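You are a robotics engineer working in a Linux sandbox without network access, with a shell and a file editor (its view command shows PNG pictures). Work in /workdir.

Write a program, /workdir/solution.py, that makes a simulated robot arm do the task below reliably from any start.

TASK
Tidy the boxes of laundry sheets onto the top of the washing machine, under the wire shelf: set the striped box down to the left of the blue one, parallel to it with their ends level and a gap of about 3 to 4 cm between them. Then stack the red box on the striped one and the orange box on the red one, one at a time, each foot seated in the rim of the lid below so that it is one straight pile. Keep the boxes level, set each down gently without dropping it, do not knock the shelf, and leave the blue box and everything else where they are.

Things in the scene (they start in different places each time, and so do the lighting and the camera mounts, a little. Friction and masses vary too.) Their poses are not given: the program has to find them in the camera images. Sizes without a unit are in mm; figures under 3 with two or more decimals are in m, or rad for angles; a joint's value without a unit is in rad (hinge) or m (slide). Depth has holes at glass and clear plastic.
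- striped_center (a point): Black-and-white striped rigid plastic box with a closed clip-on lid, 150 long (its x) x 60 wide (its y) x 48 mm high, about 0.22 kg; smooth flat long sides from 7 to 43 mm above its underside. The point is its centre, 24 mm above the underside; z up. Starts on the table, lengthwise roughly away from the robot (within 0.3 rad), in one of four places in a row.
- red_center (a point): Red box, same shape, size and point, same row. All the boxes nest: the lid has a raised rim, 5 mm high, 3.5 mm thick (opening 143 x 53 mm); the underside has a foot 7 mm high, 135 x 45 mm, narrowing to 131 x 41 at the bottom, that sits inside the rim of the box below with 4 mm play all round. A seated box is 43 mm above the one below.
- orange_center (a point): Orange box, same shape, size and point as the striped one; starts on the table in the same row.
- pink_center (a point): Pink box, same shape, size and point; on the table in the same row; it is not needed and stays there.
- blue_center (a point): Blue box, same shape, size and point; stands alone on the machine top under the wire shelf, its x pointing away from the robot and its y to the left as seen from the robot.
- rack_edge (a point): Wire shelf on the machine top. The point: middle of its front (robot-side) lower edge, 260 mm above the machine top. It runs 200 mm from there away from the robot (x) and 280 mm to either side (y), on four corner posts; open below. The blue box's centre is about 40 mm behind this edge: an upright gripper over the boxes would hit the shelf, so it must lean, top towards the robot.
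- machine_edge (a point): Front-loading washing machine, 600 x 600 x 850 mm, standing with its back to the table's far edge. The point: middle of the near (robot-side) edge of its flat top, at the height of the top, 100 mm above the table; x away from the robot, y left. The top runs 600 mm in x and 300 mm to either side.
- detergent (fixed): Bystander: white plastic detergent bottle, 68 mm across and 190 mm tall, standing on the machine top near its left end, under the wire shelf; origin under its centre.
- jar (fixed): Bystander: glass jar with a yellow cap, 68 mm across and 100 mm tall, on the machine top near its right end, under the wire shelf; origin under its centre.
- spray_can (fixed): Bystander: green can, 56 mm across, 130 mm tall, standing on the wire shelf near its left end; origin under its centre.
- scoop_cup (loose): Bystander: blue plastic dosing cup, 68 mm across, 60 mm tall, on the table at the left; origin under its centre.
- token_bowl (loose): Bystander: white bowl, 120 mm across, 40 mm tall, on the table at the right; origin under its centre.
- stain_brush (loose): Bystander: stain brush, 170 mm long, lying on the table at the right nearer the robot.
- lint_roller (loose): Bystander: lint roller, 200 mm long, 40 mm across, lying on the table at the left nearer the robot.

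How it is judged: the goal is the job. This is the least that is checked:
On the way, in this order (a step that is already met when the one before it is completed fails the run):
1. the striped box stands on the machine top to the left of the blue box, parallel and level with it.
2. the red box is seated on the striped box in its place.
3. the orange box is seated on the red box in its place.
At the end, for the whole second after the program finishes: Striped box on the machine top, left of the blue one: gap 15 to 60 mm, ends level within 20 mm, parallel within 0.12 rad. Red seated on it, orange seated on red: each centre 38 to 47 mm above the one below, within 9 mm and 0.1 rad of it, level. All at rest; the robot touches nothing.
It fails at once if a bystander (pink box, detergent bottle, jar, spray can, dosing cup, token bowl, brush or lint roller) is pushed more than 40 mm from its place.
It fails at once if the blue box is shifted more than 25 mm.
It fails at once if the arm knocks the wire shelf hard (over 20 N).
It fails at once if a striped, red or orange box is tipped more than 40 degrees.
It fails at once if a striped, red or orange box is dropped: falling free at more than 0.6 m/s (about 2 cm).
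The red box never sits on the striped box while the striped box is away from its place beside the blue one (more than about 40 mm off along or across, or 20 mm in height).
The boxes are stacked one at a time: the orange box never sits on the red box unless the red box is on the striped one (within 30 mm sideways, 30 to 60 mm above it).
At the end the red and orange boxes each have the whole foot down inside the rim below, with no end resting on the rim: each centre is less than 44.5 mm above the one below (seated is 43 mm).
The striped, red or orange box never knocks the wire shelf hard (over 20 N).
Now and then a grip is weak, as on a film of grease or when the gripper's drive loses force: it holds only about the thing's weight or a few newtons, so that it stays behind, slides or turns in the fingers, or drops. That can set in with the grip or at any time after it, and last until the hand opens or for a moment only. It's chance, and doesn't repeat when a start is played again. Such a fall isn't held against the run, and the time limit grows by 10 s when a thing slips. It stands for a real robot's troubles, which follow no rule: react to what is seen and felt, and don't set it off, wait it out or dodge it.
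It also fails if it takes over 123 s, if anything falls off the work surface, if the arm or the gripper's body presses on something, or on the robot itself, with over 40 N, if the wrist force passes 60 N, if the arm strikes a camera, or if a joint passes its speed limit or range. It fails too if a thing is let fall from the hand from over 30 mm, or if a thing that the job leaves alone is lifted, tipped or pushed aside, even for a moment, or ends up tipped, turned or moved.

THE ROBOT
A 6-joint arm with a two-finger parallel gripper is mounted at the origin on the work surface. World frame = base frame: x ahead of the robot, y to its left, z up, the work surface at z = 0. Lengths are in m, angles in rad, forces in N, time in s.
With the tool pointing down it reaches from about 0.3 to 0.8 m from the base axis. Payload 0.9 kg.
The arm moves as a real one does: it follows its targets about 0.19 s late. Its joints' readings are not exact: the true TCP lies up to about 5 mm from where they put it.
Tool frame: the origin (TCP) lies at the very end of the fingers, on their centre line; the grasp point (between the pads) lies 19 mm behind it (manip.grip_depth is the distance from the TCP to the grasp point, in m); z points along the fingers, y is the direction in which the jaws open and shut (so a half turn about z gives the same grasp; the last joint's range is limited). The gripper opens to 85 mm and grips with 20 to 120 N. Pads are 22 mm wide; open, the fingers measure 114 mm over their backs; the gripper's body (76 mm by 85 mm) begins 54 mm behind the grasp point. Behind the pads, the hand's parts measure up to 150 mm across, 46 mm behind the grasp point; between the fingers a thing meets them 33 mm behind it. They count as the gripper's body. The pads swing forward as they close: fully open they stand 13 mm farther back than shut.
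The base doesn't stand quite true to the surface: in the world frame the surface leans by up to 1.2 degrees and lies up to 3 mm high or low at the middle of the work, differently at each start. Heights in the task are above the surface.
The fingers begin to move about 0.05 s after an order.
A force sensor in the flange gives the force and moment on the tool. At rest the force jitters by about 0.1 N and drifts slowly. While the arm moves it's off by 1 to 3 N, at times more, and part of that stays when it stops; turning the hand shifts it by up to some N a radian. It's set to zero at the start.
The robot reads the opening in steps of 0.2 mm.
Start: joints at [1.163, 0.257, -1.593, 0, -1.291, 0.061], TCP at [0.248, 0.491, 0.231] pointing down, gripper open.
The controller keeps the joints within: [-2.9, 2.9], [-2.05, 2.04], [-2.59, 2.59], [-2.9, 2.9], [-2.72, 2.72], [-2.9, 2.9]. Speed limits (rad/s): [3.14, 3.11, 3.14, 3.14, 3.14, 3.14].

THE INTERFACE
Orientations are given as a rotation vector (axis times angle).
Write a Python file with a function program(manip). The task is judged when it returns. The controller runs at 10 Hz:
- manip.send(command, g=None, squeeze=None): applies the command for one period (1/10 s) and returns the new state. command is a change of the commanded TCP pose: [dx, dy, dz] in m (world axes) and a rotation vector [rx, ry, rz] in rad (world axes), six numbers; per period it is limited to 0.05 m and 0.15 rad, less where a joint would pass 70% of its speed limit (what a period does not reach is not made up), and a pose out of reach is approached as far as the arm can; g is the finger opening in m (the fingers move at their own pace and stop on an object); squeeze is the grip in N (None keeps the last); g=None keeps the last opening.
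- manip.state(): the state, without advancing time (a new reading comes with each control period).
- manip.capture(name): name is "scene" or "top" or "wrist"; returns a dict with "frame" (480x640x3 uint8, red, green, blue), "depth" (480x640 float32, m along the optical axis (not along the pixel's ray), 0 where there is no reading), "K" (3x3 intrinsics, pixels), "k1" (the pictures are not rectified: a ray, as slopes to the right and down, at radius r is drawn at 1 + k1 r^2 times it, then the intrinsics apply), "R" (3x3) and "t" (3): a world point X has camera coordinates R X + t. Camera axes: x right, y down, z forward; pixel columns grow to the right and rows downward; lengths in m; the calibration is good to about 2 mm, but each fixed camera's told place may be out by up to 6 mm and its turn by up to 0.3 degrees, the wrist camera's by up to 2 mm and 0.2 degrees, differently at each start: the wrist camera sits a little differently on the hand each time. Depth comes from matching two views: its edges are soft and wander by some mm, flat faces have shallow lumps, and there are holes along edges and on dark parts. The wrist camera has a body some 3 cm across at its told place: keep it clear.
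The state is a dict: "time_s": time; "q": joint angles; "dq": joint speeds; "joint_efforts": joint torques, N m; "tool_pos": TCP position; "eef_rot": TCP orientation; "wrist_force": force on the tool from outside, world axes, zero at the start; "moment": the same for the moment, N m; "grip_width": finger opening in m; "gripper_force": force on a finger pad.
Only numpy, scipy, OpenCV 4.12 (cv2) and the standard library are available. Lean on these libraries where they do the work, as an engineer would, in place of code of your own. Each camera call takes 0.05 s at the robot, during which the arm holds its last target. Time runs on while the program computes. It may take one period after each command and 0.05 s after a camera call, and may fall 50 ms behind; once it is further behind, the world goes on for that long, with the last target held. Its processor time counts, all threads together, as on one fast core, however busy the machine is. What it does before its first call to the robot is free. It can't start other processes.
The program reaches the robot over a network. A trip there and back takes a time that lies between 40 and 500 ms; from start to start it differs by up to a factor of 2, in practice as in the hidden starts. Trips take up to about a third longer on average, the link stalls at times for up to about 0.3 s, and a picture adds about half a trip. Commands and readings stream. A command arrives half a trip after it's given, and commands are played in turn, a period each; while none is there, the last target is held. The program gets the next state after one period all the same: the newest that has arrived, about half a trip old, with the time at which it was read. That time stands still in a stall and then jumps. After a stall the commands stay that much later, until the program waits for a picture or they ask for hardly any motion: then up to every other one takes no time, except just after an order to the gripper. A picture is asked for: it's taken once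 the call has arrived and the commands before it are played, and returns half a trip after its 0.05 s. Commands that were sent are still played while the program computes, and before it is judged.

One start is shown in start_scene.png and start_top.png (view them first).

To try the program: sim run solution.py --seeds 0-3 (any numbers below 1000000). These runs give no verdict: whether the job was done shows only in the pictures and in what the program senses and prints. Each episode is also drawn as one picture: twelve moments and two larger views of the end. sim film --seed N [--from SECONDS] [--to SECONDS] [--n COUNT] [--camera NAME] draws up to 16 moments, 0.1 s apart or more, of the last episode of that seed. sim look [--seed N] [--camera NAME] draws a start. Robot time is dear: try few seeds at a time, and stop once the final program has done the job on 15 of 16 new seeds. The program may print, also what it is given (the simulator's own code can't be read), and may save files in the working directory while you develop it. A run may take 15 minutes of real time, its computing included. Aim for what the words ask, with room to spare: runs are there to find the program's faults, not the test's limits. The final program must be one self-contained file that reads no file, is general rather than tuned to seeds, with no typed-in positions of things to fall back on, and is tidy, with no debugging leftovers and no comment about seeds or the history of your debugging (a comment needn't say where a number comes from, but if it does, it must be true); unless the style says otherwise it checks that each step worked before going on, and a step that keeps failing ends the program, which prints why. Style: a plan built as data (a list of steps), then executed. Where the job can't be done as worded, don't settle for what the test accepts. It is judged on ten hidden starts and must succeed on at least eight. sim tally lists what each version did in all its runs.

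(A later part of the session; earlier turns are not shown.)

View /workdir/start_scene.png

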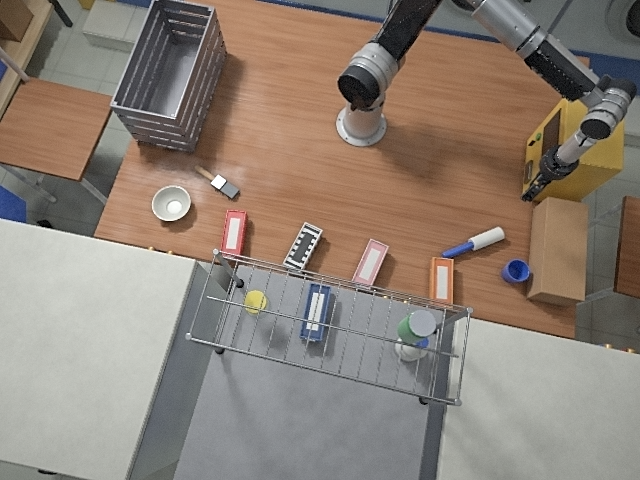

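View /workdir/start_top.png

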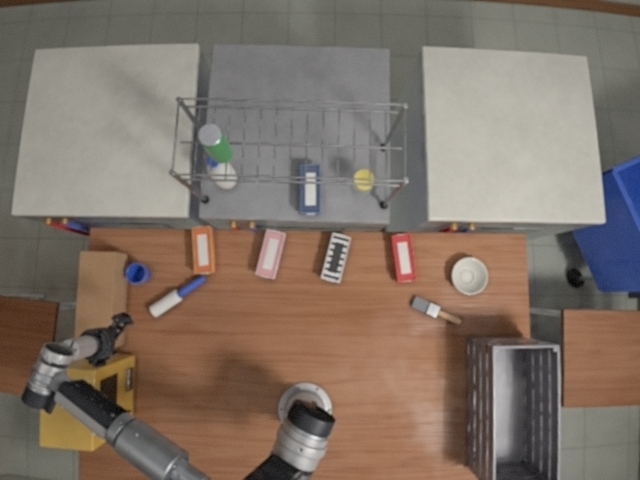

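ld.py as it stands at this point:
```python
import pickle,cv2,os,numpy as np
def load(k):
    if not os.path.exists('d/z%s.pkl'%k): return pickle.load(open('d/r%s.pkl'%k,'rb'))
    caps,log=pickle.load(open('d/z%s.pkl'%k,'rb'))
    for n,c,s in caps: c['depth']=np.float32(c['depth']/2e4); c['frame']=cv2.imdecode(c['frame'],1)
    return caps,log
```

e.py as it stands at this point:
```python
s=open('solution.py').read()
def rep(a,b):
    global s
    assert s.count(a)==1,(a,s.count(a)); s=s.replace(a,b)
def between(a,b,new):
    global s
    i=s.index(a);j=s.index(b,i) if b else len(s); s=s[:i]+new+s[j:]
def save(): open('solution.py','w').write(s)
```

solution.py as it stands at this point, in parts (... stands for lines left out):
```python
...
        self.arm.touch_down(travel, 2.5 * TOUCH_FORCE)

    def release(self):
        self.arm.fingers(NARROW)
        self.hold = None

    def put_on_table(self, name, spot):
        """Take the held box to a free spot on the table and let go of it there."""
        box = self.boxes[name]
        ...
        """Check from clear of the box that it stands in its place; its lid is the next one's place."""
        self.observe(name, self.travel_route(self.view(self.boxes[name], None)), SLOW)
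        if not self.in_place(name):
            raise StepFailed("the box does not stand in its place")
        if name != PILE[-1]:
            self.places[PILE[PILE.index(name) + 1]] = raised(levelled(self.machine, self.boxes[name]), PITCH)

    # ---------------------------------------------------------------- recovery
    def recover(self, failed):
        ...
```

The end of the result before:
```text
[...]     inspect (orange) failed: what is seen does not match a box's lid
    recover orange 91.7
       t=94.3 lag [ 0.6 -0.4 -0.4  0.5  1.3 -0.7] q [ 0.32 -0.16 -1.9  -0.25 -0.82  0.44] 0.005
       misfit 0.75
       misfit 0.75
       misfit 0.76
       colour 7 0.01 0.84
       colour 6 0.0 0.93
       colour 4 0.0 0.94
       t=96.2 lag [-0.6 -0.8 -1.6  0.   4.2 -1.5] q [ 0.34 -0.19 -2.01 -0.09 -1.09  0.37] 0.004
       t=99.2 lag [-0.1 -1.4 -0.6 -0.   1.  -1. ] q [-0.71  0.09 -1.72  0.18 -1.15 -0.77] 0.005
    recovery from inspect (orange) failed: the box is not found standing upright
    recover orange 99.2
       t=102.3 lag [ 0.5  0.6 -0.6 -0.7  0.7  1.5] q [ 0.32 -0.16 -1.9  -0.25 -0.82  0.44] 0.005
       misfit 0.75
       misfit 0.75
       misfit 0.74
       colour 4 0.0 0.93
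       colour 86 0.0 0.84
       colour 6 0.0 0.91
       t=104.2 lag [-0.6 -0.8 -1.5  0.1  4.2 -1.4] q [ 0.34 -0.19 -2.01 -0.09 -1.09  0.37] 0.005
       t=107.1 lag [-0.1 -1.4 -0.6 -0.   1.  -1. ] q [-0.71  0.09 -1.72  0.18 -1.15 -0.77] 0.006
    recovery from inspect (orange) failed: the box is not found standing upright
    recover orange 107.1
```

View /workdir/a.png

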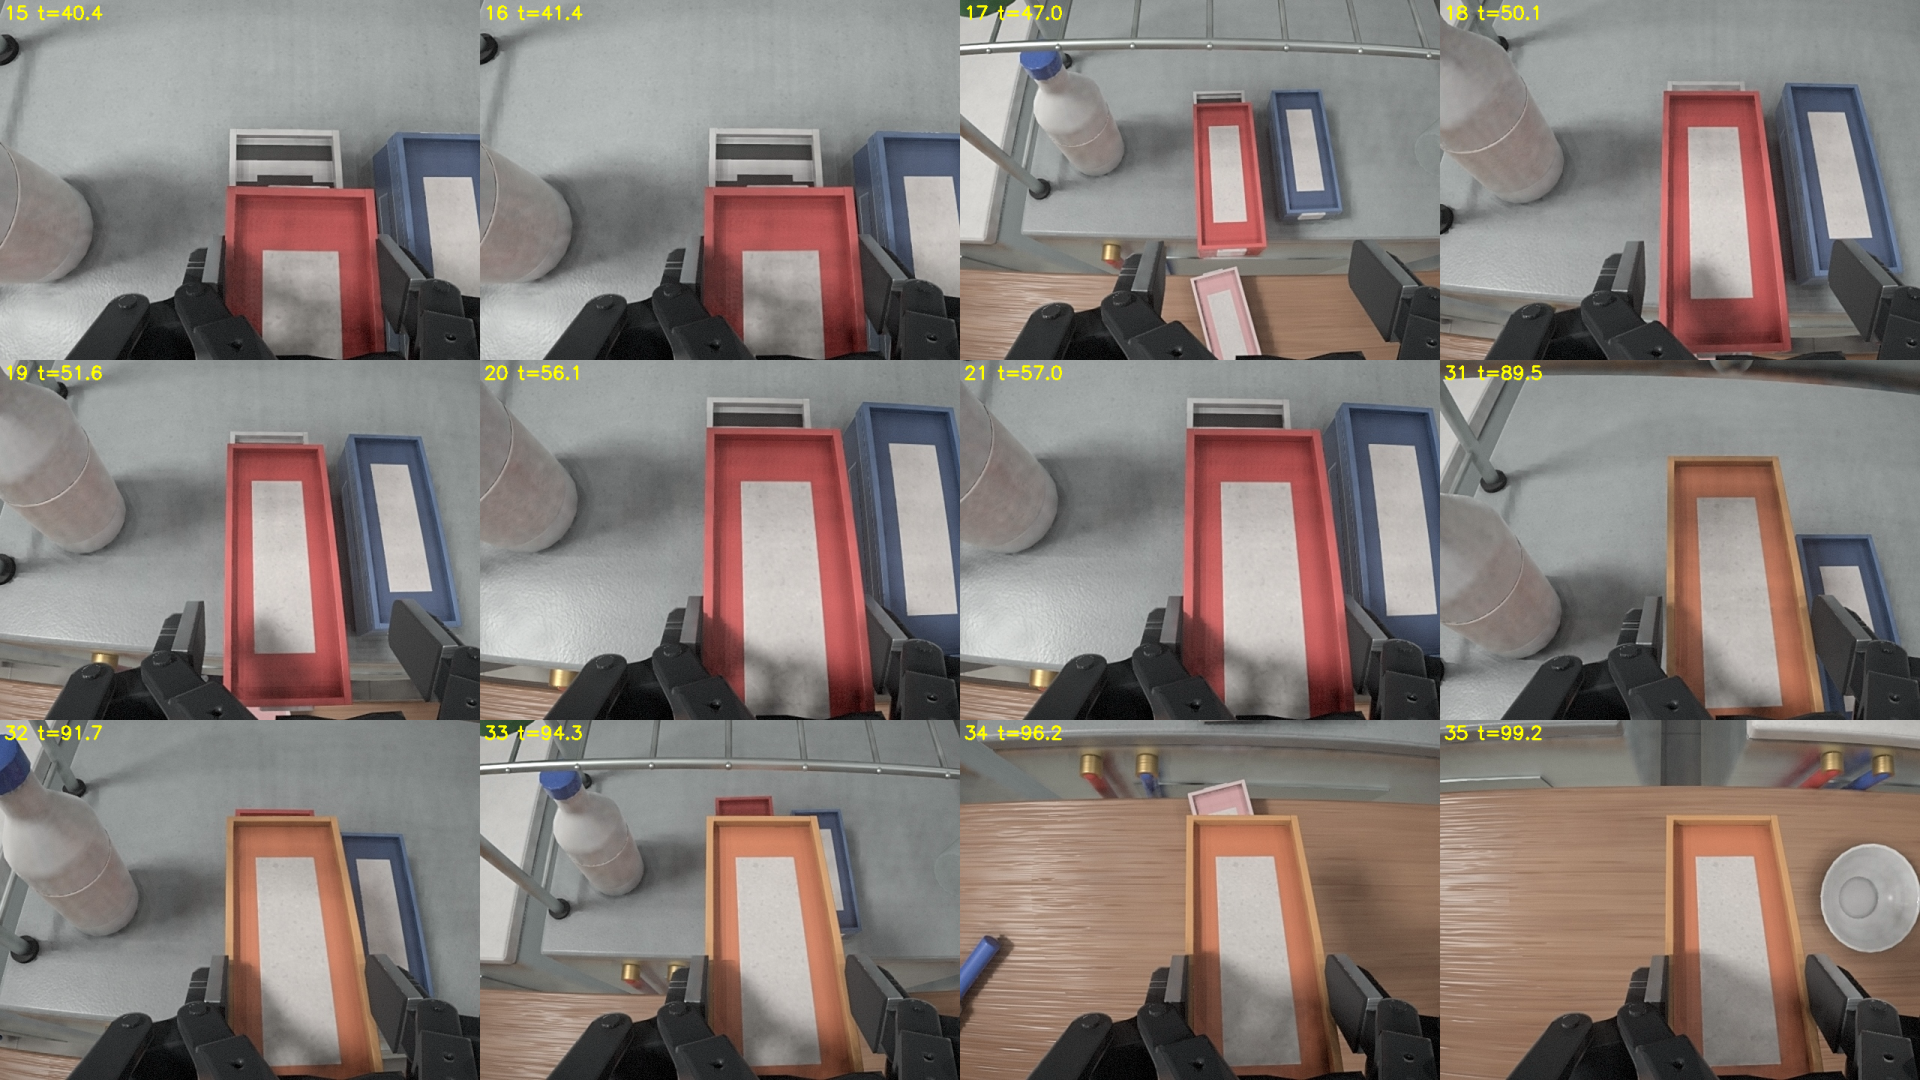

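```bash
cd /workdir; cat > t8.py <<'E'
import solution as S;from solution import *;from ld import *
S.print=lambda *a:None
caps,log=load(47058);top=Picture(caps[1][1],1);table=fit_plane(top.points[abs(top.points[:, 2]) < 0.025], 0.004)
m=measure_surface(Picture(caps[2][1],2),raised(table,.1),pose((.69,0,.12)));table=raised(m,-.1)
for i in (17,33):
    for mf,b,c in box_sized_patches(Picture(caps[i][1],2),table): print(i,round(mf,2),((inv(table)@b)[:3,3]+(0,0,.019)).round(3),tint_of(c))
E
python3 t8.py; python3 - <<'E'
import e
from e import rep,between,save
rep('''        self.arm.fingers(NARROW)
''','''        self.arm.fingers(NARROW)
        if self.arm.state["grip_width"] < NARROW - 0.005:
            raise StepFailed("the fingers do not open")
''')
rep('''            raise StepFailed("the box does not stand in its place")
''','''            raise StepFailed("the box does not stand in its place")
        x, y, z = 1000 * (inv(self.places[name]) @ self.boxes[name])[:3, 3]
        print(f"The {name} box is in place, off by {x:.1f} mm along, {y:.1f} across, {z:.1f} up.")
''')
save()
E
cp solution.py sol_dbg.py; grep -v '#DBG' sol_dbg.py | cat -n | sed -n '1,2000p' | cut -c8- | head -c 29000
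```

```bash
cd /workdir; grep -v '#DBG' solution.py | sed -n '/    def way_in/,$p'
```

```text
17 0.75 [0.661 0.396 0.099] None
17 0.74 [0.661 0.396 0.099] None
17 0.78 [0.664 0.402 0.1  ] None
17 0.65 [ 0.706 -0.007  0.144] (-0.22603036-0.19310863j)
17 0.33 [ 0.702 -0.002  0.144] (-0.23595361-0.19398879j)
17 0.46 [0.661 0.089 0.191] (0.4792207-0.005050865j)
17 0.26 [0.658 0.09  0.192] (0.4792207-0.005050865j)
33 0.75 [0.661 0.395 0.099] None
33 0.75 [0.661 0.395 0.099] None
33 0.76 [0.662 0.395 0.1  ] None
33 0.66 [ 0.704 -0.024  0.145] (-0.20170324-0.19035311j)
"""Pile the striped, red and orange boxes beside the blue one, under the wire shelf.

The top camera finds things roughly. The wrist camera then measures each box on the table, in the
hand and on the pile, so that the errors of arm and camera mount cancel. The job is the list PLAN
at the end of the file; program() executes it.
"""
from collections import Counter, namedtuple

import cv2
import numpy as np
from scipy import ndimage
from scipy.optimize import least_squares, linear_sum_assignment
from scipy.spatial.transform import Rotation

cv2.setNumThreads(1)

# ---------------------------------------------------------------- the things (m)
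HALF = np.array([0.075, 0.030, 0.024])      # half sizes of a box
FOOT = (0.0655, 0.0205)                     # half sizes of its underside
RIM_WALL = 0.0035
LID_Z = 0.019                               # lid above the box's centre
LABEL = (0.050, 0.015)                      # half sizes of the label in the middle of each lid
PITCH = 0.043                               # a seated box above the one below
MACHINE_HEIGHT = 0.100
SHELF_HEIGHT = 0.260                        # above the machine top
TINTS = {"striped": (25, 0.04), "pink": (355, 0.16), "red": (1, 0.45),      # hue, saturation
         "orange": (21, 0.45), "blue": (222, 0.32)}
GAP = 0.035                                 # wanted between the blue box and the pile

# ---------------------------------------------------------------- the robot (m, rad, N, s)
AXES = np.array([[0, 0, 1], [0, 1, 0], [0, -1, 0], [0, 0, 1], [0, -1, 0], [0, 0, 1]], float)
LINKS = np.array([[0, 0.0126, 0.2706], [0, 0, 0.4098], [0, 0, 0.4628],
                  [0, -0.0459, 0], [0, 0, 0.3078], [0, 0, 0]])
JOINT_LOW = np.array([-2.85, -2.0, -2.575, -2.84, -2.65, -2.84])
JOINT_HIGH = np.array([2.85, 2.0, -0.30, 2.84, -0.07, 2.84])    # short of a straight elbow or wrist
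JOINT_RESERVE = np.array([0.05, 0.05, 0.03, 0.15, 0.08, 0.15])  # kept in hand when choosing a grip
JOINT_SPEED = 1.6
PERIOD = 0.1
PATH_SPACING = 0.015
GRASP_DEPTH = 0.0187
KNUCKLE = (0.032, 0.0195)                   # its corner: behind the grasp point, off the tool axis
CAMERA_RADIUS = 0.015
BODY_RADIUS = 0.042

# ---------------------------------------------------------------- the way of working
SHELF_MARGIN, LEAST_SHELF_MARGIN = 0.011, 0.006     # for choosing a grip; for any path
OPEN, NARROW = 0.085, 0.076                 # finger opening over the table; beside the blue box
FIRM, LIGHT = 70, 20                        # squeeze for carrying; for letting a box pivot
FAST, CARRY, SLOW, NEAR, CREEP = 0.28, 0.22, 0.15, 0.07, 0.004      # speeds
TOUCH_FORCE, BUMP_FORCE = 2.0, 16.0
HOVER = 0.012                               # a carried box above its place
TRAVEL_HEIGHT = 0.19                        # of the empty fingers over the table
STAND_OFF = 0.13                            # of the empty fingers in front of the shelf's edge
DRAW_BACK = 0.065                           # takes the wrist camera out from under the shelf
MAX_FAILURES = 4                            # for each box
PILE = ("striped", "red", "orange")


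class StepFailed(Exception):
    """A step did not do its work; the message says why."""


# ---------------------------------------------------------------- poses (4x4 matrices)
def pose(xyz=(0, 0, 0), rotvec=(0, 0, 0)):
    T = np.eye(4)
    T[:3, :3] = cv2.Rodrigues(np.asarray(rotvec, float))[0]
    T[:3, 3] = xyz
    return T


def inv(T):
    return np.linalg.inv(T)


def apply(T, points):
    return points @ T[:3, :3].T + T[:3, 3]


def difference(goal, start):
    """Translation and rotation vector, in world axes, that take start to goal."""
    turn = Rotation.from_matrix(goal[:3, :3] @ start[:3, :3].T).as_rotvec()
    return np.r_[goal[:3, 3] - start[:3, 3], turn]


def moved(T, change):
    """Inverse of difference()."""
    out = pose(T[:3, 3] + change[:3], change[3:])
    out[:3, :3] = out[:3, :3] @ T[:3, :3]
    return out


def raised(T, height):
    return pose((0, 0, height)) @ T


def drawn_back(T, distance):
    """T moved horizontally against its heading."""
    return pose(-distance * np.array([np.cos(yaw_of(T)), np.sin(yaw_of(T)), 0])) @ T


def apart(A, B):
    """Horizontal distance between two poses."""
    return np.linalg.norm((A - B)[:2, 3])


def yaw_of(T):
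    return np.arctan2(T[1, 0], T[0, 0])


def pitch_of(T):
    """Positive when the x axis points downward."""
    return -np.arcsin(np.clip(T[2, 0], -1, 1))


def standing_on(plane, box):
    """The box at the same place and heading, but standing flat on the plane."""
    local = inv(plane) @ box
    return plane @ pose((local[0, 3], local[1, 3], HALF[2]), (0, 0, yaw_of(local)))


def height_above(plane, box):
    """Height of a box's underside above a plane."""
    return (inv(plane) @ box)[2, 3] - HALF[2]


def levelled(plane, box):
    """The box where it is, but parallel to the plane."""
    return raised(standing_on(plane, box), height_above(plane, box))


def foot_heights(box, flat):
    """Height of each corner of a box's foot above where it would be in the pose `flat`."""
    corners = np.array([(x, y, -HALF[2]) for x in (-FOOT[0], FOOT[0]) for y in (-FOOT[1], FOOT[1])])
    return apply(inv(flat) @ box, corners)[:, 2] + HALF[2]


def fit_plane(points, tolerance):
    """Pose of the dominant plane z(x, y) of the points, with its origin on the z axis."""
    if len(points) < 100:
        raise StepFailed("too little of an expected surface is seen")
    points = points[::1 + len(points) // 3000]
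    A = np.c_[points[:, :2], np.ones(len(points))]
    triples = np.random.default_rng(0).integers(len(points), size=(60, 3))
    trials = (np.linalg.pinv(A[triples]) @ points[triples, 2:])[..., 0]
    near = abs(A @ trials.T - points[:, 2:]) < tolerance
    near = near[:, near.sum(0).argmax()]
    for _ in range(3):
        plane = np.linalg.lstsq(A[near], points[near, 2], rcond=None)[0]
        near = abs(A @ plane - points[:, 2]) < tolerance
    return pose((0, 0, plane[2]), (np.arctan(plane[1]), -np.arctan(plane[0]), 0))


# ---------------------------------------------------------------- vision
class Picture:
    """One colour and depth picture, with the points it shows in world coordinates."""

    def __init__(self, raw, stride):
        self.rgb, self.depth, self.K, self.k1 = raw["frame"], raw["depth"], raw["K"], raw["k1"]
        self.from_world = np.eye(4)
        self.from_world[:3, :3], self.from_world[:3, 3] = raw["R"], raw["t"]
        self.camera = inv(self.from_world)
        v, u = (stride * i for i in np.nonzero(self.depth[::stride, ::stride]))
        rays = cv2.undistortPoints(np.c_[u, v].astype(np.float32)[:, None], self.K,
                                   np.array([self.k1, 0, 0, 0]))[:, 0]
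        self.points = apply(self.camera, np.c_[rays, np.ones(len(u))] * self.depth[v, u, None])
        self.colours = self.rgb[v, u]

    def sample(self, image, points, interpolation):
        """Values of an image where a 2D array of world points is drawn, and the points' depths."""
        p = apply(self.from_world, points)
        slopes = p[..., :2] / p[..., 2:]
        slopes *= 1 + self.k1 * np.minimum((slopes ** 2).sum(-1, keepdims=True), 2)
        pixels = (slopes * np.diag(self.K)[:2] + self.K[:2, 2]).astype(np.float32)
        return cv2.remap(image, pixels, None, interpolation), p[..., 2]

    def depth_beyond(self, points):
        """How far behind each point the seen surface lies; NaN where nothing is read."""
        seen, expected = self.sample(self.depth, points, cv2.INTER_NEAREST)
        return np.where(seen > 0, seen - expected, np.nan)


def chroma(hue, saturation):
    return saturation * np.exp(1j * np.radians(hue))


def tint_of(colours):
    """Chroma of a box's top, with its whitest part as white; None for a plain grey patch."""
    colours = colours.astype(np.float32) + 1
    whiteness = colours.min(1)
    colours /= colours[whiteness >= np.percentile(whiteness, 85)].mean(0)
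    strength = np.ptp(colours, axis=1)
    tint = np.median(colours[strength >= np.median(strength)], axis=0)
    hue, saturation, _ = cv2.cvtColor(tint[None, None], cv2.COLOR_RGB2HSV)[0, 0]
    if saturation < 0.05 and np.percentile(colours.min(1), 15) > 0.87:
        return None
    return chroma(hue, saturation)


def box_sized_patches(picture, table):
    """(misfit, pose, colours) of each box-sized top, looked for in overlapping layers of height."""
    cell, corner, shape = 0.004, np.array([0.1, -0.6]), (200, 300)
    p = apply(inv(table), picture.points)
    cells = np.floor((p[:, :2] - corner) / cell).astype(int)
    inside = ((cells >= 0) & (cells < shape)).all(1)
    for low in np.arange(0.03, 0.23, 0.021):
        layer = np.flatnonzero(inside & (low < p[:, 2]) & (p[:, 2] < low + 0.05))
        mask = np.zeros(shape, np.uint8)
        mask[tuple(cells[layer].T)] = 1
        for operation, size in ((cv2.MORPH_CLOSE, 3), (cv2.MORPH_OPEN, 9)):
            disc = cv2.getStructuringElement(cv2.MORPH_ELLIPSE, (size, size))
            mask = cv2.morphologyEx(mask, operation, disc)
        labels, count = ndimage.label(mask)
        for label in range(1, count + 1):
            centre, (length, width), angle = cv2.minAreaRect(np.argwhere(labels == label).astype(np.float32))
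            if length < width:
                length, width, angle = width, length, angle + 90
            misfit = np.linalg.norm((np.array([length, width]) * cell / 2 - HALF[:2]) / (0.022, 0.015))
            if misfit < 1:
                patch = layer[labels[tuple(cells[layer].T)] == label]
                top = np.median(p[patch, 2])
                box = table @ pose((*(corner + (np.array(centre) + 0.5) * cell), top - LID_Z),
                                   (0, 0, np.radians((angle + 90) % 180 - 90)))
                yield misfit, box, picture.colours[patch[p[patch, 2] > top - 0.008]]


def find_boxes(picture, table):
    """Rough poses of the boxes in a picture, named together so that their colours fit best."""
    boxes, tints = [], []
    for _, box, colours in sorted(box_sized_patches(picture, table), key=lambda patch: patch[0]):
        tint = tint_of(colours)
        if tint is not None and all(np.linalg.norm((box - other)[:3, 3]) > 0.035 for other in boxes):
            boxes.append(box)
            tints.append(tint)
    names = list(TINTS)
    distances = abs(np.subtract.outer(tints, [chroma(*TINTS[name]) for name in names]))
    return {names[j]: boxes[i] for i, j in zip(*linear_sum_assignment(distances ** 2)) if distances[i, j] < 0.25}


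def find_blue(picture, machine):
    """Rough pose of the blue box from its near end, which the shelf does not hide."""
    p = apply(inv(machine), picture.points)
    layer = (0.025 < p[:, 2]) & (p[:, 2] < 0.06)
    p, (red, _, blue) = p[layer], picture.colours[layer].T + 10.0
    bluest = np.argsort(blue / red)[-150:]
    p = p[(abs(p - np.median(p[bluest], axis=0)) < (0.1, 0.05, 1)).all(1)] if len(p) else p
    if len(p) < 150:
        raise StepFailed("the blue box is not seen")
    near_end, middle = np.percentile(p[:, 0], 2), np.percentile(p[:, 1], (5, 95)).mean()
    return machine @ pose((near_end + HALF[0], middle, HALF[2]))


def lid_points(picture, box, slack):
    p = apply(inv(box), picture.points) - (0, 0, LID_Z)
    p = p[(abs(p) < (0.062, 0.018, slack)).all(1)]
    return p[::1 + len(p) // 600]


def match_outline(picture, box, reach, turn):
    """Slide and turn the box in the plane of its lid until its top covers what the depth shows."""
    cell = 0.001
    nx, ny = np.round((HALF[:2] + reach) / cell).astype(int)
    x, y = np.mgrid[-nx:nx + 1, -ny:ny + 1] * cell
    grid = np.dstack([x, y, np.full_like(x, LID_Z + 0.003)])
    size = tuple(np.round(2 * HALF[1::-1] / cell).astype(int) + 1)
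    margin = round(reach / cell)
    best = (-np.inf, box)
    for angle in np.arange(-turn, turn + 0.01, 0.025):
        trial = box @ pose(rotvec=(0, 0, angle))
        beyond = picture.depth_beyond(apply(trial, grid))
        votes = (abs(beyond) < 0.006).astype(np.float32) - (beyond > 0.006)
        score = cv2.GaussianBlur(cv2.blur(votes, size), (0, 0), 1) - 0.5 * np.hypot(x, y)   # ties stay put
        _, value, _, (j, i) = cv2.minMaxLoc(score[nx - margin:nx + margin + 1, ny - margin:ny + margin + 1])
        if value > best[0]:
            best = (value, trial @ pose(((i - margin) * cell, (j - margin) * cell, 0)))
    return best[1]


def rectangle_edges(half_x, half_y, z):
    """Rows of (point, outward normal) along the sides of a rectangle in the box's frame."""
    rows = []
    for side in (-1, 1):
        rows += [(x, side * half_y, z, 0, side, 0) for x in np.linspace(-1, 1, 30) * (half_x - 0.004)]
        rows += [(side * half_x, y, z, side, 0, 0) for y in np.linspace(-1, 1, 12) * (half_y - 0.004)]
    return np.array(rows)


LABEL_EDGES = rectangle_edges(*LABEL, LID_Z)
ALL_EDGES = np.vstack([LABEL_EDGES, rectangle_edges(*HALF),
                       rectangle_edges(*(HALF - (RIM_WALL, RIM_WALL, 0)))])


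def fit_edges(picture, image, box, edges, search):
    """Move the box so that its edges meet the colour steps near them and its lid meets the depth.

    Returns the new pose and the edge samples that agree with it."""
    offsets = np.linspace(-search, search, 25)
    lines = apply(box, edges[:, None, :3] + offsets[:, None] * edges[:, None, 3:])
    colour, _ = picture.sample(image, lines, cv2.INTER_LINEAR)
    step = np.linalg.norm(np.gradient(colour, offsets * 1000, axis=1), axis=2)
    peak = step.argmax(1)
    usable = ((step.max(1) > 8) & (peak > 0) & (peak < len(offsets) - 1) & colour.any(2).all(1)
              & ~(picture.depth_beyond(lines) < -0.010).any(1))
    if usable.sum() < 10:
        raise StepFailed("the box's edges are not seen")
    weight = np.maximum(step - 0.7 * step.max(1, keepdims=True), 0)[usable]
    points, normals = edges[usable, :3], edges[usable, 3:]
    found = points + normals * (weight @ offsets / weight.sum(1))[:, None]
    across = np.cross(found - (inv(box) @ picture.camera)[:3, 3], np.cross(normals, (0, 0, 1)))
    across /= np.linalg.norm(across, axis=1, keepdims=True)
    lid = lid_points(picture, box, 0.004)
    up = np.tile((0, 0, 0.3), (len(lid), 1))        # a depth point counts less than an edge sample
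    A = 1000 * np.vstack([np.c_[across, np.cross(points, across)],
                          np.c_[up, np.cross(lid + (0, 0, LID_Z), up)]])
    b = 1000 * np.r_[((found - points) * across).sum(1), (lid * up).sum(1)]
    fit = least_squares(lambda x: A @ x - b, np.zeros(6), lambda x: A.copy(),
                        loss="soft_l1", f_scale=0.2, x_scale="jac", max_nfev=15)
    return box @ pose(fit.x[:3], fit.x[3:]), edges[usable][abs(fit.fun[:len(points)]) < 0.5]


def measure_box(picture, guess, reach=0.02, turn=0.1):
    """Exact pose of a box near a guess, from a wrist picture of its top."""
    def on_lid(box, slack):
        lid = pose((0, 0, LID_Z))
        return box @ lid @ fit_plane(lid_points(picture, box, slack), 0.0015) @ inv(lid)

    box = on_lid(match_outline(picture, on_lid(guess, 0.025), reach, turn), 0.006)
    image = cv2.GaussianBlur(picture.rgb.astype(np.float32), (0, 0), 0.8)
    for edges, search in ((LABEL_EDGES, 0.005), (ALL_EDGES, 0.0018), (ALL_EDGES, 0.0015)):
        box, agreeing = fit_edges(picture, image, box, edges, search)
    on_ends, on_sides = np.count_nonzero(agreeing[:, 3:5], axis=0)
    if on_ends < 18 or on_sides < 70:
        raise StepFailed("what is seen does not match a box's lid")
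    return box


def measure_surface(picture, plane, around):
    """The table or machine top near a pose, as the wrist camera sees it."""
    p = apply(inv(plane), picture.points)
    offset = p[:, :2] - (inv(plane) @ around)[:2, 3]
    return plane @ fit_plane(p[(abs(p[:, 2]) < 0.012) & (np.hypot(*offset.T) < 0.18)], 0.002)


def measure_shelf(picture, machine, place):
    """Pose on the shelf's front lower edge above a place: x into the shelf, y along the edge."""
    above = machine @ pose((*(inv(machine) @ place)[:2, 3], SHELF_HEIGHT))
    p = apply(inv(above), picture.points)
    p = p[(abs(p) < (0.09, 0.12, 0.02)).all(1)]
    strips = np.floor(p[:, 1] / 0.008)
    front = np.array([np.percentile(p[strips == s, :2], (5, 50), axis=0).diagonal()
                      for s in np.unique(strips)]).reshape(-1, 2)
    if len(front) < 8:
        raise StepFailed("the shelf's front edge is not seen")
    dy, dx, y, x = cv2.fitLine(1000 * front[:, ::-1].astype(np.float32), cv2.DIST_L1, 0, 0.01, 0.01).ravel()
    return above @ pose((x / 1000, y / 1000, 0), (0, 0, -np.arctan(dx / dy)))


# ---------------------------------------------------------------- the arm
def forward(q):
    """Tool pose and Jacobian at the joint angles q."""
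    T, origins, axes = np.eye(4), [], []
    for axis, link, angle in zip(AXES, LINKS, q):
        origins.append(T[:3, 3].copy())
        axes.append(T[:3, :3] @ axis)
        T[:3, :3] = T[:3, :3] @ cv2.Rodrigues(axis * angle)[0]
        T[:3, 3] += T[:3, :3] @ link
    T[:3, :2] *= -1
    return T, np.hstack([np.cross(axes, T[:3, 3] - origins), axes]).T


def solve(goal, q):
    """Joint angles for a tool pose, continuing from q."""
    for _ in range(25):
        T, jacobian = forward(q)
        error = difference(goal, T)
        if abs(error).max() < 2e-4:
            return q
        step = np.linalg.solve(jacobian.T @ jacobian + 1e-6 * np.eye(6), jacobian.T @ error)
        q = q + step / max(1, abs(step).max() / 0.4)
    raise StepFailed("a pose is out of reach")


def trace(q, start, waypoints, spacing, reserve):
    """Tool poses and joint angles along straight lines through the waypoints."""
    poses, joints = [start], [solve(start, q)]
    low = np.minimum(JOINT_LOW + reserve, joints[0] - 0.01)
    high = np.maximum(JOINT_HIGH - reserve, joints[0] + 0.01)
    for goal in waypoints:
        origin = poses[-1]
        change = difference(goal, origin)
        count = 1 + int(max(np.linalg.norm(change[:3]), np.linalg.norm(change[3:]) / 4) / spacing)
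        for i in range(1, count + 1):
            poses.append(moved(origin, change * i / count))
            joints.append(solve(poses[-1], joints[-1]))
            if (joints[-1] < low).any() or (joints[-1] > high).any():
                raise StepFailed("a path comes too near a joint limit or a straight wrist")
    return poses, np.array(joints)


class Arm:
    """Smooth straight-line motion, guarded by force, and the gripper and wrist camera."""

    def __init__(self, manip):
        self.manip = manip
        self.state = manip.state()
        self.target = self.measured()
        self.mount = None       # the wrist camera in the tool frame
        self.shelf = None       # pose on the shelf's front lower edge, once it is known

    def measured(self):
        return pose(self.state["tool_pos"], self.state["eef_rot"])

    def send(self, target, **gripper):
        self.state = self.manip.send(difference(target, self.target), **gripper)
        self.target = target

    def wait(self, periods):
        for _ in range(periods):
            self.send(self.target)

    def settle(self):
        """Wait until the arm has caught up with its commands and stands still."""
        self.wait(4)
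        for _ in range(12):
            if abs(self.state["dq"]).max() < 0.04:
                break
            self.wait(1)

    def shelf_distances(self, points):
        p = apply(inv(self.shelf), points)
        return np.hypot(np.minimum(p[:, 0], 0), np.minimum(p[:, 2], 0))

    def shelf_clearance(self, tool):
        """Least distance from the wrist camera and the hand's body to the shelf."""
        behind = np.arange(0.08, 0.32, 0.01)
        centres = np.vstack([self.mount[:3, 3], np.outer(behind, (0, 0, -1))])
        radii = np.r_[CAMERA_RADIUS, np.full(len(behind), BODY_RADIUS)]
        return (self.shelf_distances(apply(tool, centres)) - radii).min()

    def sees_past_shelf(self, tool, point):
        sight_line = np.linspace((tool @ self.mount)[:3, 3], point, 40)
        return self.shelf_distances(sight_line).min() > SHELF_MARGIN

    def checked_path(self, waypoints, spacing, reserve=0):
        poses, joints = trace(self.state["q"], self.target, waypoints, spacing, reserve)
        if self.shelf is not None:
            clearances = [self.shelf_clearance(T) for T in poses]
            if min(clearances) < min(LEAST_SHELF_MARGIN, clearances[0] - 0.001):
                raise StepFailed("a path comes too near the shelf")
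        return poses, joints

    def can_follow(self, waypoints, spacing=PATH_SPACING, reserve=0):
        try:
            self.checked_path(waypoints, spacing, reserve)
        except StepFailed:
            return False
        return True

    def move(self, waypoints, speed, loaded=False):
        """Follow the waypoints; stops on a bump, or if the fingers of a loaded hand fall shut."""
        start = self.target
        poses, joints = self.checked_path(waypoints, PATH_SPACING)
        path = np.array([difference(T, start) for T in poses])
        steps = np.diff(path, axis=0)
        times = np.r_[0, np.cumsum(np.max([np.linalg.norm(steps[:, :3], axis=1) / speed,
                                           np.linalg.norm(steps[:, 3:], axis=1) / (4 * speed),
                                           abs(np.diff(joints, axis=0)).max(1) / JOINT_SPEED], axis=0) + 1e-6)]
        ticks = np.arange(-PERIOD, times[-1] + 2 * PERIOD, PERIOD)
        path = np.array([np.interp(ticks, times, column) for column in path.T]).T
        path = ndimage.convolve1d(path, (0.25, 0.5, 0.25), axis=0, mode="nearest")
        limit = np.linalg.norm(self.state["wrist_force"]) + BUMP_FORCE
        for i in range(1, len(path)):
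            self.send(moved(start, path[i]))
            if np.linalg.norm(self.state["wrist_force"]) > limit:
                for change in path[max(i - 8, 0):i][::-1]:
                    self.send(moved(start, change))
                raise StepFailed("the hand ran into something")
            if loaded and not self.spans_box():
                raise StepFailed("the box fell out of the fingers")

    def look(self):
        """Wrist picture once the arm has come to rest, and the tool pose it was taken from."""
        self.wait(4)
        picture = Picture(self.manip.capture("wrist"), 2)
        self.state = self.manip.state()
        if self.mount is None:
            self.mount = inv(self.measured()) @ picture.camera
        tool = picture.camera @ inv(self.mount)
        lag = difference(self.target, tool)
        astray = np.linalg.norm(lag[:3]) > 0.005 or np.linalg.norm(lag[3:]) > 0.02
        if astray and abs(self.state["dq"]).max() < 0.02:
            self.target = tool      # the controller cut a command short
        return picture, tool

    def fingers(self, opening):
        """Order an opening and wait until the fingers have got there or have stopped on something."""
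        self.send(self.target, g=opening, squeeze=FIRM)
        first = self.state
        for _ in range(20):
            last = self.state
            self.wait(1)
            width = self.state["grip_width"]
            stopped = (width < first["grip_width"] - 0.003 and self.state["time_s"] > last["time_s"]
                       and abs(width - last["grip_width"]) < 0.0005)
            if stopped or abs(width - opening) < 0.002:
                break

    def spans_box(self):
        return abs(self.state["grip_width"] - 2 * HALF[1]) < 0.005

    def touch_down(self, travel, force):
        """Creep down until the load rests on something, by `travel` at most."""
        self.settle()
        start, readings = self.target, [self.state["wrist_force"][2]]
        for depth in np.arange(0, travel, CREEP * PERIOD):
            self.send(raised(start, -depth))
            reading = self.state["wrist_force"][2]
            if reading - np.median(readings[:8]) > force and len(readings) > 3:
                self.send(raised(start, min(self.state["tool_pos"][2] - start[2, 3] + 0.0005, 0)))
                return
            readings.append(reading)


# ---------------------------------------------------------------- grips
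def grip(lean, offset):
    """Tool pose in a box's frame: leaning back, `offset` from the centre towards the near end."""
    over_lid = KNUCKLE[0] * np.cos(lean) - KNUCKLE[1] * np.sin(lean)
    over_end = (KNUCKLE[0] - (HALF[0] - offset) * np.sin(lean)) / np.cos(lean)
    height = max(HALF[2] - max(over_lid, over_end) + 0.003, 0.004)      # as deep as the knuckles allow
    return pose((-offset, 0, height), (0, -lean, 0)) @ pose((0, 0, -GRASP_DEPTH), (np.pi, 0, 0))


def view_of(box, hold):
    """Tool pose from which the wrist camera sees the lid, with the open fingers above it."""
    return raised(box @ pose((-0.012, 0, 0)) @ hold, 0.048)


def room_for_fingers(picture, tool, opening):
    """Whether the space that the open fingers take up at a tool pose is seen to be empty."""
    p = apply(inv(tool), picture.points) + (0, 0, 0.025)
    p[:, 1] = abs(p[:, 1]) - opening / 2 - 0.009
    return np.count_nonzero((abs(p) < (0.011, 0.005, 0.018)).all(1) & (p[:, 2] > -0.01)) < 40


class Job:
    """What is known of the scene, and the steps of the plan."""

    def __init__(self, manip):
        self.arm = Arm(manip)
        self.table = self.machine = None    # poses of the two surfaces
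        self.boxes = {}         # last known pose of each box
        self.homes = {}         # where each box stood at the start
        self.origins = {}       # where each box was last taken from the table
        self.places = {}        # where each box is to go
        self.support = None     # where the box being handled stood before it was lifted
        self.grip = None        # tool pose in the frame of the box being handled: as planned,
        self.hold = None        # and as last measured (None while the hand is empty)

    # ---------------------------------------------------------------- routes
    def on_machine(self, T):
        """Whether a box or the fingers at this pose reach over the machine top."""
        return (inv(self.arm.shelf) @ T)[0, 3] > -STAND_OFF + 0.02 and T[2, 3] > MACHINE_HEIGHT

    def way_off(self, tool):
        """Waypoints by which the empty hand leaves a pose: back from under the shelf, and up."""
        route = []
        if self.on_machine(tool):
            distance = STAND_OFF + (inv(self.arm.shelf) @ tool)[0, 3]
            route.append(drawn_back(tool, min(distance, DRAW_BACK)))
            tool = drawn_back(tool, distance)
        return route + [raised(tool, max(TRAVEL_HEIGHT - tool[2, 3], 0))]

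    def travel_route(self, tool):
        """Waypoints for the empty hand: a short way if it is near already, else at travel height."""
        here = self.arm.target
        if apart(tool, here) < 0.07 and abs((tool - here)[2, 3]) < 0.08:
            for route in ([tool], [drawn_back(here, DRAW_BACK), tool]):
                if self.arm.can_follow(route):
                    return route
        return self.way_off(here) + self.way_off(tool)[::-1] + [tool]

    def view(self, box, hold):
        """Where to look at a box from; on the machine top, the nearest view past the shelf."""
        if not self.on_machine(box):
            return view_of(box, hold)
        far_end = apply(box, HALF * (1, 0, 1))
        for lean, back in [(0.52, 0)] + [(0.72, back) for back in np.arange(0.02, 0.1, 0.005)]:
            tool = view_of(box @ pose((-back, 0, 0)), grip(lean, 0.012))
            if self.arm.shelf_clearance(tool) > SHELF_MARGIN and self.arm.sees_past_shelf(tool, far_end):
                break
        return tool

    @staticmethod
    def machine_outlook(box):
        """Tool pose in front of the shelf for a wide view of a box on the machine top."""
        return pose((box[0, 3] - 0.15, box[1, 3], MACHINE_HEIGHT + SHELF_HEIGHT)) @ grip(0.62, 0)

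    def table_outlook(self, box):
        """Tool pose for a wide view of the table around a box."""
        x = min(box[0, 3] - 0.08, self.arm.shelf[0, 3] - 0.23)
        return pose((x, box[1, 3], 0.28)) @ grip(0.25, 0)

    def way_in(self, box, hold):
        """From the view to the grip: from above on the table, along the box under the shelf."""
        tool = box @ hold
        return [drawn_back(tool, DRAW_BACK) if self.on_machine(box) else raised(tool, 0.03), tool]

    def way_across(self, box, goal):
        """Poses that take a lifted box to a goal over the table: up, off the machine top, across."""
        route = [raised(box, max(goal[2, 3] - box[2, 3], 0))]
        if self.on_machine(box):
            route.append(pose((goal[0, 3] - box[0, 3], 0, 0)) @ route[0])
        return route + [goal]

    def carry_route(self, box, place):
        """Poses that take a lifted box in front of its place; none if it is over it already."""
        if apart(box, place) < 0.06:
            return []
        return self.way_across(box,
```

```text
    def way_in(self, box, hold):
        """From the view to the grip: from above on the table, along the box under the shelf."""
        tool = box @ hold
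        return [drawn_back(tool, DRAW_BACK) if self.on_machine(box) else raised(tool, 0.03), tool]

    def way_across(self, box, goal):
        """Poses that take a lifted box to a goal over the table: up, off the machine top, across."""
        route = [raised(box, max(goal[2, 3] - box[2, 3], 0))]
        if self.on_machine(box):
            route.append(pose((goal[0, 3] - box[0, 3], 0, 0)) @ route[0])
        return route + [goal]

    def carry_route(self, box, place):
        """Poses that take a lifted box in front of its place; none if it is over it already."""
        if apart(box, place) < 0.06:
            return []
        return self.way_across(box, raised(drawn_back(place, 2 * HALF[0] + 0.022), HOVER + 0.006))

    def choose_grip(self, box, place=None):
        """The grip nearest the box's middle with which the arm can lift it and, if a place is
        given, set it down there, keeping the hand off the shelf; None if there is none."""
        hovering = [raised(T, HOVER) for T in (box, place) if T is not None]
        carried = hovering[:1]
        if place is not None:
            carried += self.carry_route(hovering[0], place) + [hovering[1], place]
        options = []
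        for lean in np.radians(np.arange(14, 48, 3)):
            for offset in np.arange(0, 0.055, 0.002):
                hold = grip(lean, offset)
                if all(self.arm.shelf_clearance(T @ hold) > SHELF_MARGIN for T in hovering):
                    options.append((offset, lean, hold))
                    break
        for offset, lean, hold in sorted(options, key=lambda option: option[:2]):
            route = self.travel_route(self.view(box, hold)) + self.way_in(box, hold)
            if self.arm.can_follow(route + [T @ hold for T in carried], 2 * PATH_SPACING, JOINT_RESERVE):
                return hold
        return None

    # ---------------------------------------------------------------- handling
    def observe(self, name, route, speed=FAST, **search):
        self.arm.move(route, speed)
        self.arm.wait(2)
        picture, _ = self.arm.look()
        self.boxes[name] = measure_box(picture, self.boxes[name], **search)
        return picture

    def take(self, name):
        """Look at the box from close by, grip it, and check the grip just above the ground."""
        opening = NARROW if self.on_machine(self.boxes[name]) else OPEN
        self.arm.send(self.arm.target, g=opening)
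        picture = self.observe(name, self.travel_route(self.view(self.boxes[name], self.grip)))
        box = self.boxes[name]
        if not room_for_fingers(picture, box @ self.grip, opening):
            raise StepFailed("there is no room for the fingers beside the box")
        self.support = levelled(self.table, box)
        if not self.on_machine(box):
            self.origins[name] = self.support
        self.arm.move(self.way_in(box, self.grip), NEAR)
        self.arm.settle()
        self.arm.fingers(0.0)
        self.hold = self.grip
        if not self.arm.spans_box():
            raise StepFailed(f"the fingers closed to {1000 * self.arm.state['grip_width']:.0f} mm")
        self.arm.move([raised(box @ self.grip, HOVER)], NEAR, loaded=True)
        self.check_hold(name)
        if not self.holds_like(self.grip):
            raise StepFailed("the grip is weak or the box slipped as it was lifted")

    def holds_like(self, hold):
        """Whether the grip is firm and the box was last seen lying in the hand as in `hold`."""
        slip = difference(self.hold, hold)
        return (np.linalg.norm(slip[:3]) < 0.006 and np.linalg.norm(slip[3:]) < 0.035
                and self.arm.state["gripper_force"] > FIRM / 2)

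    def check_hold(self, name):
        """Measure how the box lies in the hand, however it may have turned; returns the picture."""
        picture, tool = self.arm.look()
        if not self.arm.spans_box():
            raise StepFailed("the box fell out of the fingers")
        pads = tool @ pose((0, 0, -GRASP_DEPTH))
        for turn in (0, 0.2, -0.2, 0.45, -0.45):
            guess = pads @ pose(rotvec=(0, -turn, 0)) @ inv(pads) @ tool @ inv(self.hold)
            try:
                self.boxes[name] = measure_box(picture, guess, reach=0.04, turn=0.025)
            except StepFailed:
                continue
            self.hold = inv(self.boxes[name]) @ tool
            return picture
        raise StepFailed("the lid of the box in the hand is not seen")

    def bring(self, goals, speed):
        """Move the held box through poses. If it has turned in the fingers, level it as far as the
        arm can; returns the tilt that is left."""
        turned = pitch_of(self.grip @ inv(self.hold))
        for tilt in turned * np.array([0, 0.35, 0.7, 1]):
            tilted = pose((0, 0, FOOT[0] * abs(np.sin(tilt))), (0, tilt, 0))
            route = [T @ tilted @ self.hold for T in goals]
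            if abs(tilt) == abs(turned) or self.arm.can_follow(route):
                self.arm.move(route, speed, loaded=True)
                return abs(tilt)

    def lower(self, goal, height):
        """Let the held box down by feel from a little above the goal."""
        tilt = self.bring([raised(goal, height)], NEAR)
        if tilt < 0.02:
            self.arm.touch_down(height + 0.006, TOUCH_FORCE)
        else:
            self.press_flat(height + 0.006 + 2 * FOOT[0] * tilt)

    def press_flat(self, travel):
        """Lower a box that may be askew, gripped so lightly that it pivots until it stands flat."""
        self.arm.send(self.arm.target, squeeze=LIGHT)
        self.arm.touch_down(travel, 2.5 * TOUCH_FORCE)

    def release(self):
        self.arm.fingers(NARROW)
        if self.arm.state["grip_width"] < NARROW - 0.005:
            raise StepFailed("the fingers do not open")
        self.hold = None

    def put_on_table(self, name, spot):
        """Take the held box to a free spot on the table and let go of it there."""
        box = self.boxes[name]
        if apart(spot, box) > 0.06:
            self.bring(self.way_across(box, raised(spot, max(box[2, 3] - spot[2, 3], 0.07))), CARRY)
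        self.bring([raised(spot, HOVER)], SLOW)
        spot = standing_on(measure_surface(self.check_hold(name), self.table, spot), spot)
        self.lower(spot, 0.003)
        self.release()
        self.boxes[name] = spot
        self.arm.move([raised(self.arm.target, 0.055)], SLOW)

    def in_place(self, name):
        """Whether the box was last seen standing in its place with its whole foot down."""
        error = inv(self.places[name]) @ self.boxes[name]
        heights = foot_heights(self.boxes[name], self.places[name])
        # Higher up, a foot at the right height can only be inside the rim below.
        play, turn = (0.0048, 0.03) if name == PILE[0] else (0.012, 0.1)
        return abs(error[:2, 3]).max() < play and abs(yaw_of(error)) < turn and abs(heights).max() < 0.003

    # ---------------------------------------------------------------- steps
    def find_things(self, _):
        """Find the table and, roughly, the boxes in the top camera's picture."""
        self.arm.look()
        top = Picture(self.arm.manip.capture("top"), 1)
        self.table = fit_plane(top.points[abs(top.points[:, 2]) < 0.025], 0.004)
        self.machine = raised(self.table, MACHINE_HEIGHT)
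        self.homes.update(find_boxes(top, self.table))
        for name in PILE:
            if name not in self.homes:
                raise StepFailed(f"the {name} box is not seen")
        self.boxes = dict(self.homes, blue=find_blue(top, self.machine))
        self.origins = dict(self.homes)
        self.arm.move([raised(self.arm.target, 0.08)], FAST)

    def measure_site(self, _):
        """Measure the blue box, the machine top and the shelf; they give the first box's place."""
        outlook = self.machine_outlook(self.boxes["blue"] @ pose((0, 0.03, 0)))
        picture = self.observe("blue", [outlook], reach=0.03, turn=0.25)
        blue = self.boxes["blue"]
        self.machine = measure_surface(picture, raised(self.machine, height_above(self.machine, blue)), blue)
        self.table = raised(self.machine, -MACHINE_HEIGHT)
        self.boxes.update({name: standing_on(self.table, self.homes[name]) for name in PILE})
        place = standing_on(self.machine, blue) @ pose((0, 2 * HALF[1] + GAP, 0))
        self.arm.shelf = measure_shelf(picture, self.machine, place)
        self.places[PILE[0]] = place

    def prepare(self, name):
        """Choose the grip. If none is within reach, first stand the box on the table so that one is."""
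        place, home = self.places[name], self.homes[name]
        self.grip = self.choose_grip(self.boxes[name], place)
        if self.grip is not None:
            return
        side = np.sign(home[1, 3])
        for yaw in (0.3, 0.45, 0.6):
            spot = standing_on(self.table, pose(home[:3, 3] + (-0.005, 0.03 * side, 0), (0, 0, -yaw * side)))
            hold = self.choose_grip(spot, place)
            if hold is not None:
                break
        else:
            raise StepFailed("no grip reaches under the shelf")
        self.grip = self.choose_grip(self.boxes[name])
        if self.grip is None:
            raise StepFailed("the box lies out of reach")
        self.take(name)
        self.put_on_table(name, spot)
        self.grip = hold

    def carry(self, name):
        """Bring the box in front of its place and check that it is still held well."""
        route = self.carry_route(self.boxes[name], self.places[name])
        if route:
            self.bring(route, CARRY)
            self.check_hold(name)

    def set_down(self, name):
        """Bring the box over its place, lower it by feel, and let go once it is seen to be down."""
        hold = self.hold
        self.bring([raised(self.places[name], HOVER)], SLOW)
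        picture = self.check_hold(name)
        if name == PILE[0]:
            self.refine_machine(picture)
        for _ in range(2):
            if self.in_place(name):
                break
            if not self.holds_like(hold):
                raise StepFailed("the grip is weak or the box slipped over its place")
            self.lower(self.places[name], 0.003 if name == PILE[0] else 0.008)
            self.check_hold(name)
        if not self.in_place(name):
            self.bring([raised(self.places[name], HOVER)], NEAR)
            raise StepFailed("the box does not go down into its place")
        self.release()

    def refine_machine(self, picture):
        """Correct the machine top, and what was measured from it, by a close view."""
        place = self.places[PILE[0]]
        self.machine = measure_surface(picture, self.machine, place)
        self.places[PILE[0]] = standing_on(self.machine, place)
        self.arm.shelf = raised(self.arm.shelf, (self.places[PILE[0]] - place)[2, 3])

    def inspect(self, name):
        """Check from clear of the box that it stands in its place; its lid is the next one's place."""
        self.observe(name, self.travel_route(self.view(self.boxes[name], None)), SLOW)
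        if not self.in_place(name):
            raise StepFailed("the box does not stand in its place")
        x, y, z = 1000 * (inv(self.places[name]) @ self.boxes[name])[:3, 3]
        print(f"The {name} box is in place, off by {x:.1f} mm along, {y:.1f} across, {z:.1f} up.")
        if name != PILE[-1]:
            self.places[PILE[PILE.index(name) + 1]] = raised(levelled(self.machine, self.boxes[name]), PITCH)

    # ---------------------------------------------------------------- recovery
    def recover(self, failed):
        """Get the box safely out of the hand and find it; returns the step at which to go on."""
        name = failed.box
        if name is None:
            return failed
        if not (self.hold is not None and self.unload(name)):
            self.search(name)
        if self.on_machine(self.boxes[name]):
            self.observe(name, self.travel_route(self.view(self.boxes[name], None)), SLOW, reach=0.03, turn=0.2)
            if self.in_place(name):
                return Step(Job.inspect, name)
        elif name != PILE[0] and failed.action in (Job.set_down, Job.inspect, Job.prepare):
            return Step(Job.inspect, PILE[PILE.index(name) - 1])     # the pile may have been touched
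        return Step(Job.prepare, name)

    def unload(self, name):
        """Let go of the box; returns whether it is known where it then stands.

        A badly held box is let down where it is if there is support under it. Otherwise it goes
        back to where it was taken from the table."""
        self.boxes[name] = self.arm.measured() @ inv(self.hold)
        try:
            self.check_hold(name)
            seen = True
        except StepFailed:
            seen = False
        if not self.arm.spans_box():
            self.release()
            return False
        box = self.boxes[name]
        supports = [T for T in (self.places[name], self.support)
                    if apart(T, box) < 0.06 and height_above(T, box) + HALF[2] < 2 * HOVER]
        if supports and not (seen and self.holds_like(self.grip)):
            height = foot_heights(box, supports[0]).max()
            if height > 0.004:
                self.press_flat(height + 0.003)
            self.release()
        elif seen:
            self.put_on_table(name, self.origins[name])
        else:
            raise StepFailed("it cannot be seen how the box hangs in the fingers")
        return seen

    def search(self, name):
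        """Look for a lost box, first where it was last known to be."""
        last = self.boxes[name]
        outlooks = [self.table_outlook(last), self.machine_outlook(self.places[name]),
                    self.table_outlook(self.origins[name])]
        if self.on_machine(drawn_back(last, 0.05)):
            outlooks.insert(0, outlooks.pop(1))
        for outlook in outlooks:
            self.arm.move(self.way_off(self.arm.target), SLOW)
            self.arm.move([self.way_off(outlook)[-1], outlook], FAST)
            found = find_boxes(self.arm.look()[0], self.table)
            if name in found:
                self.boxes[name] = found[name]
                return
        raise StepFailed("the box is not found standing upright")


Step = namedtuple("Step", "action box")

PLAN = [Step(Job.find_things, None), Step(Job.measure_site, None)] + [
    Step(action, box) for box in PILE
    for action in (Job.prepare, Job.take, Job.carry, Job.set_down, Job.inspect)]


def program(manip):
    job, failures = Job(manip), Counter()
    index, recovering = 0, False
    while index < len(PLAN):
        step = PLAN[index]
        try:
            if recovering:
                index, recovering = PLAN.index(job.recover(step)), False
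            else:
                step.action(job, step.box)
                index += 1
        except StepFailed as failure:
            stage = "recovery from " * recovering + step.action.__name__
            print(f"{stage} ({step.box or 'scene'}) failed: {failure}")
            failures[step.box] += 1
            if failures[step.box] > MAX_FAILURES:
                print("Stopped: this keeps failing.")
                return
            recovering = True
    print("Done: the three boxes are piled beside the blue one.")
```

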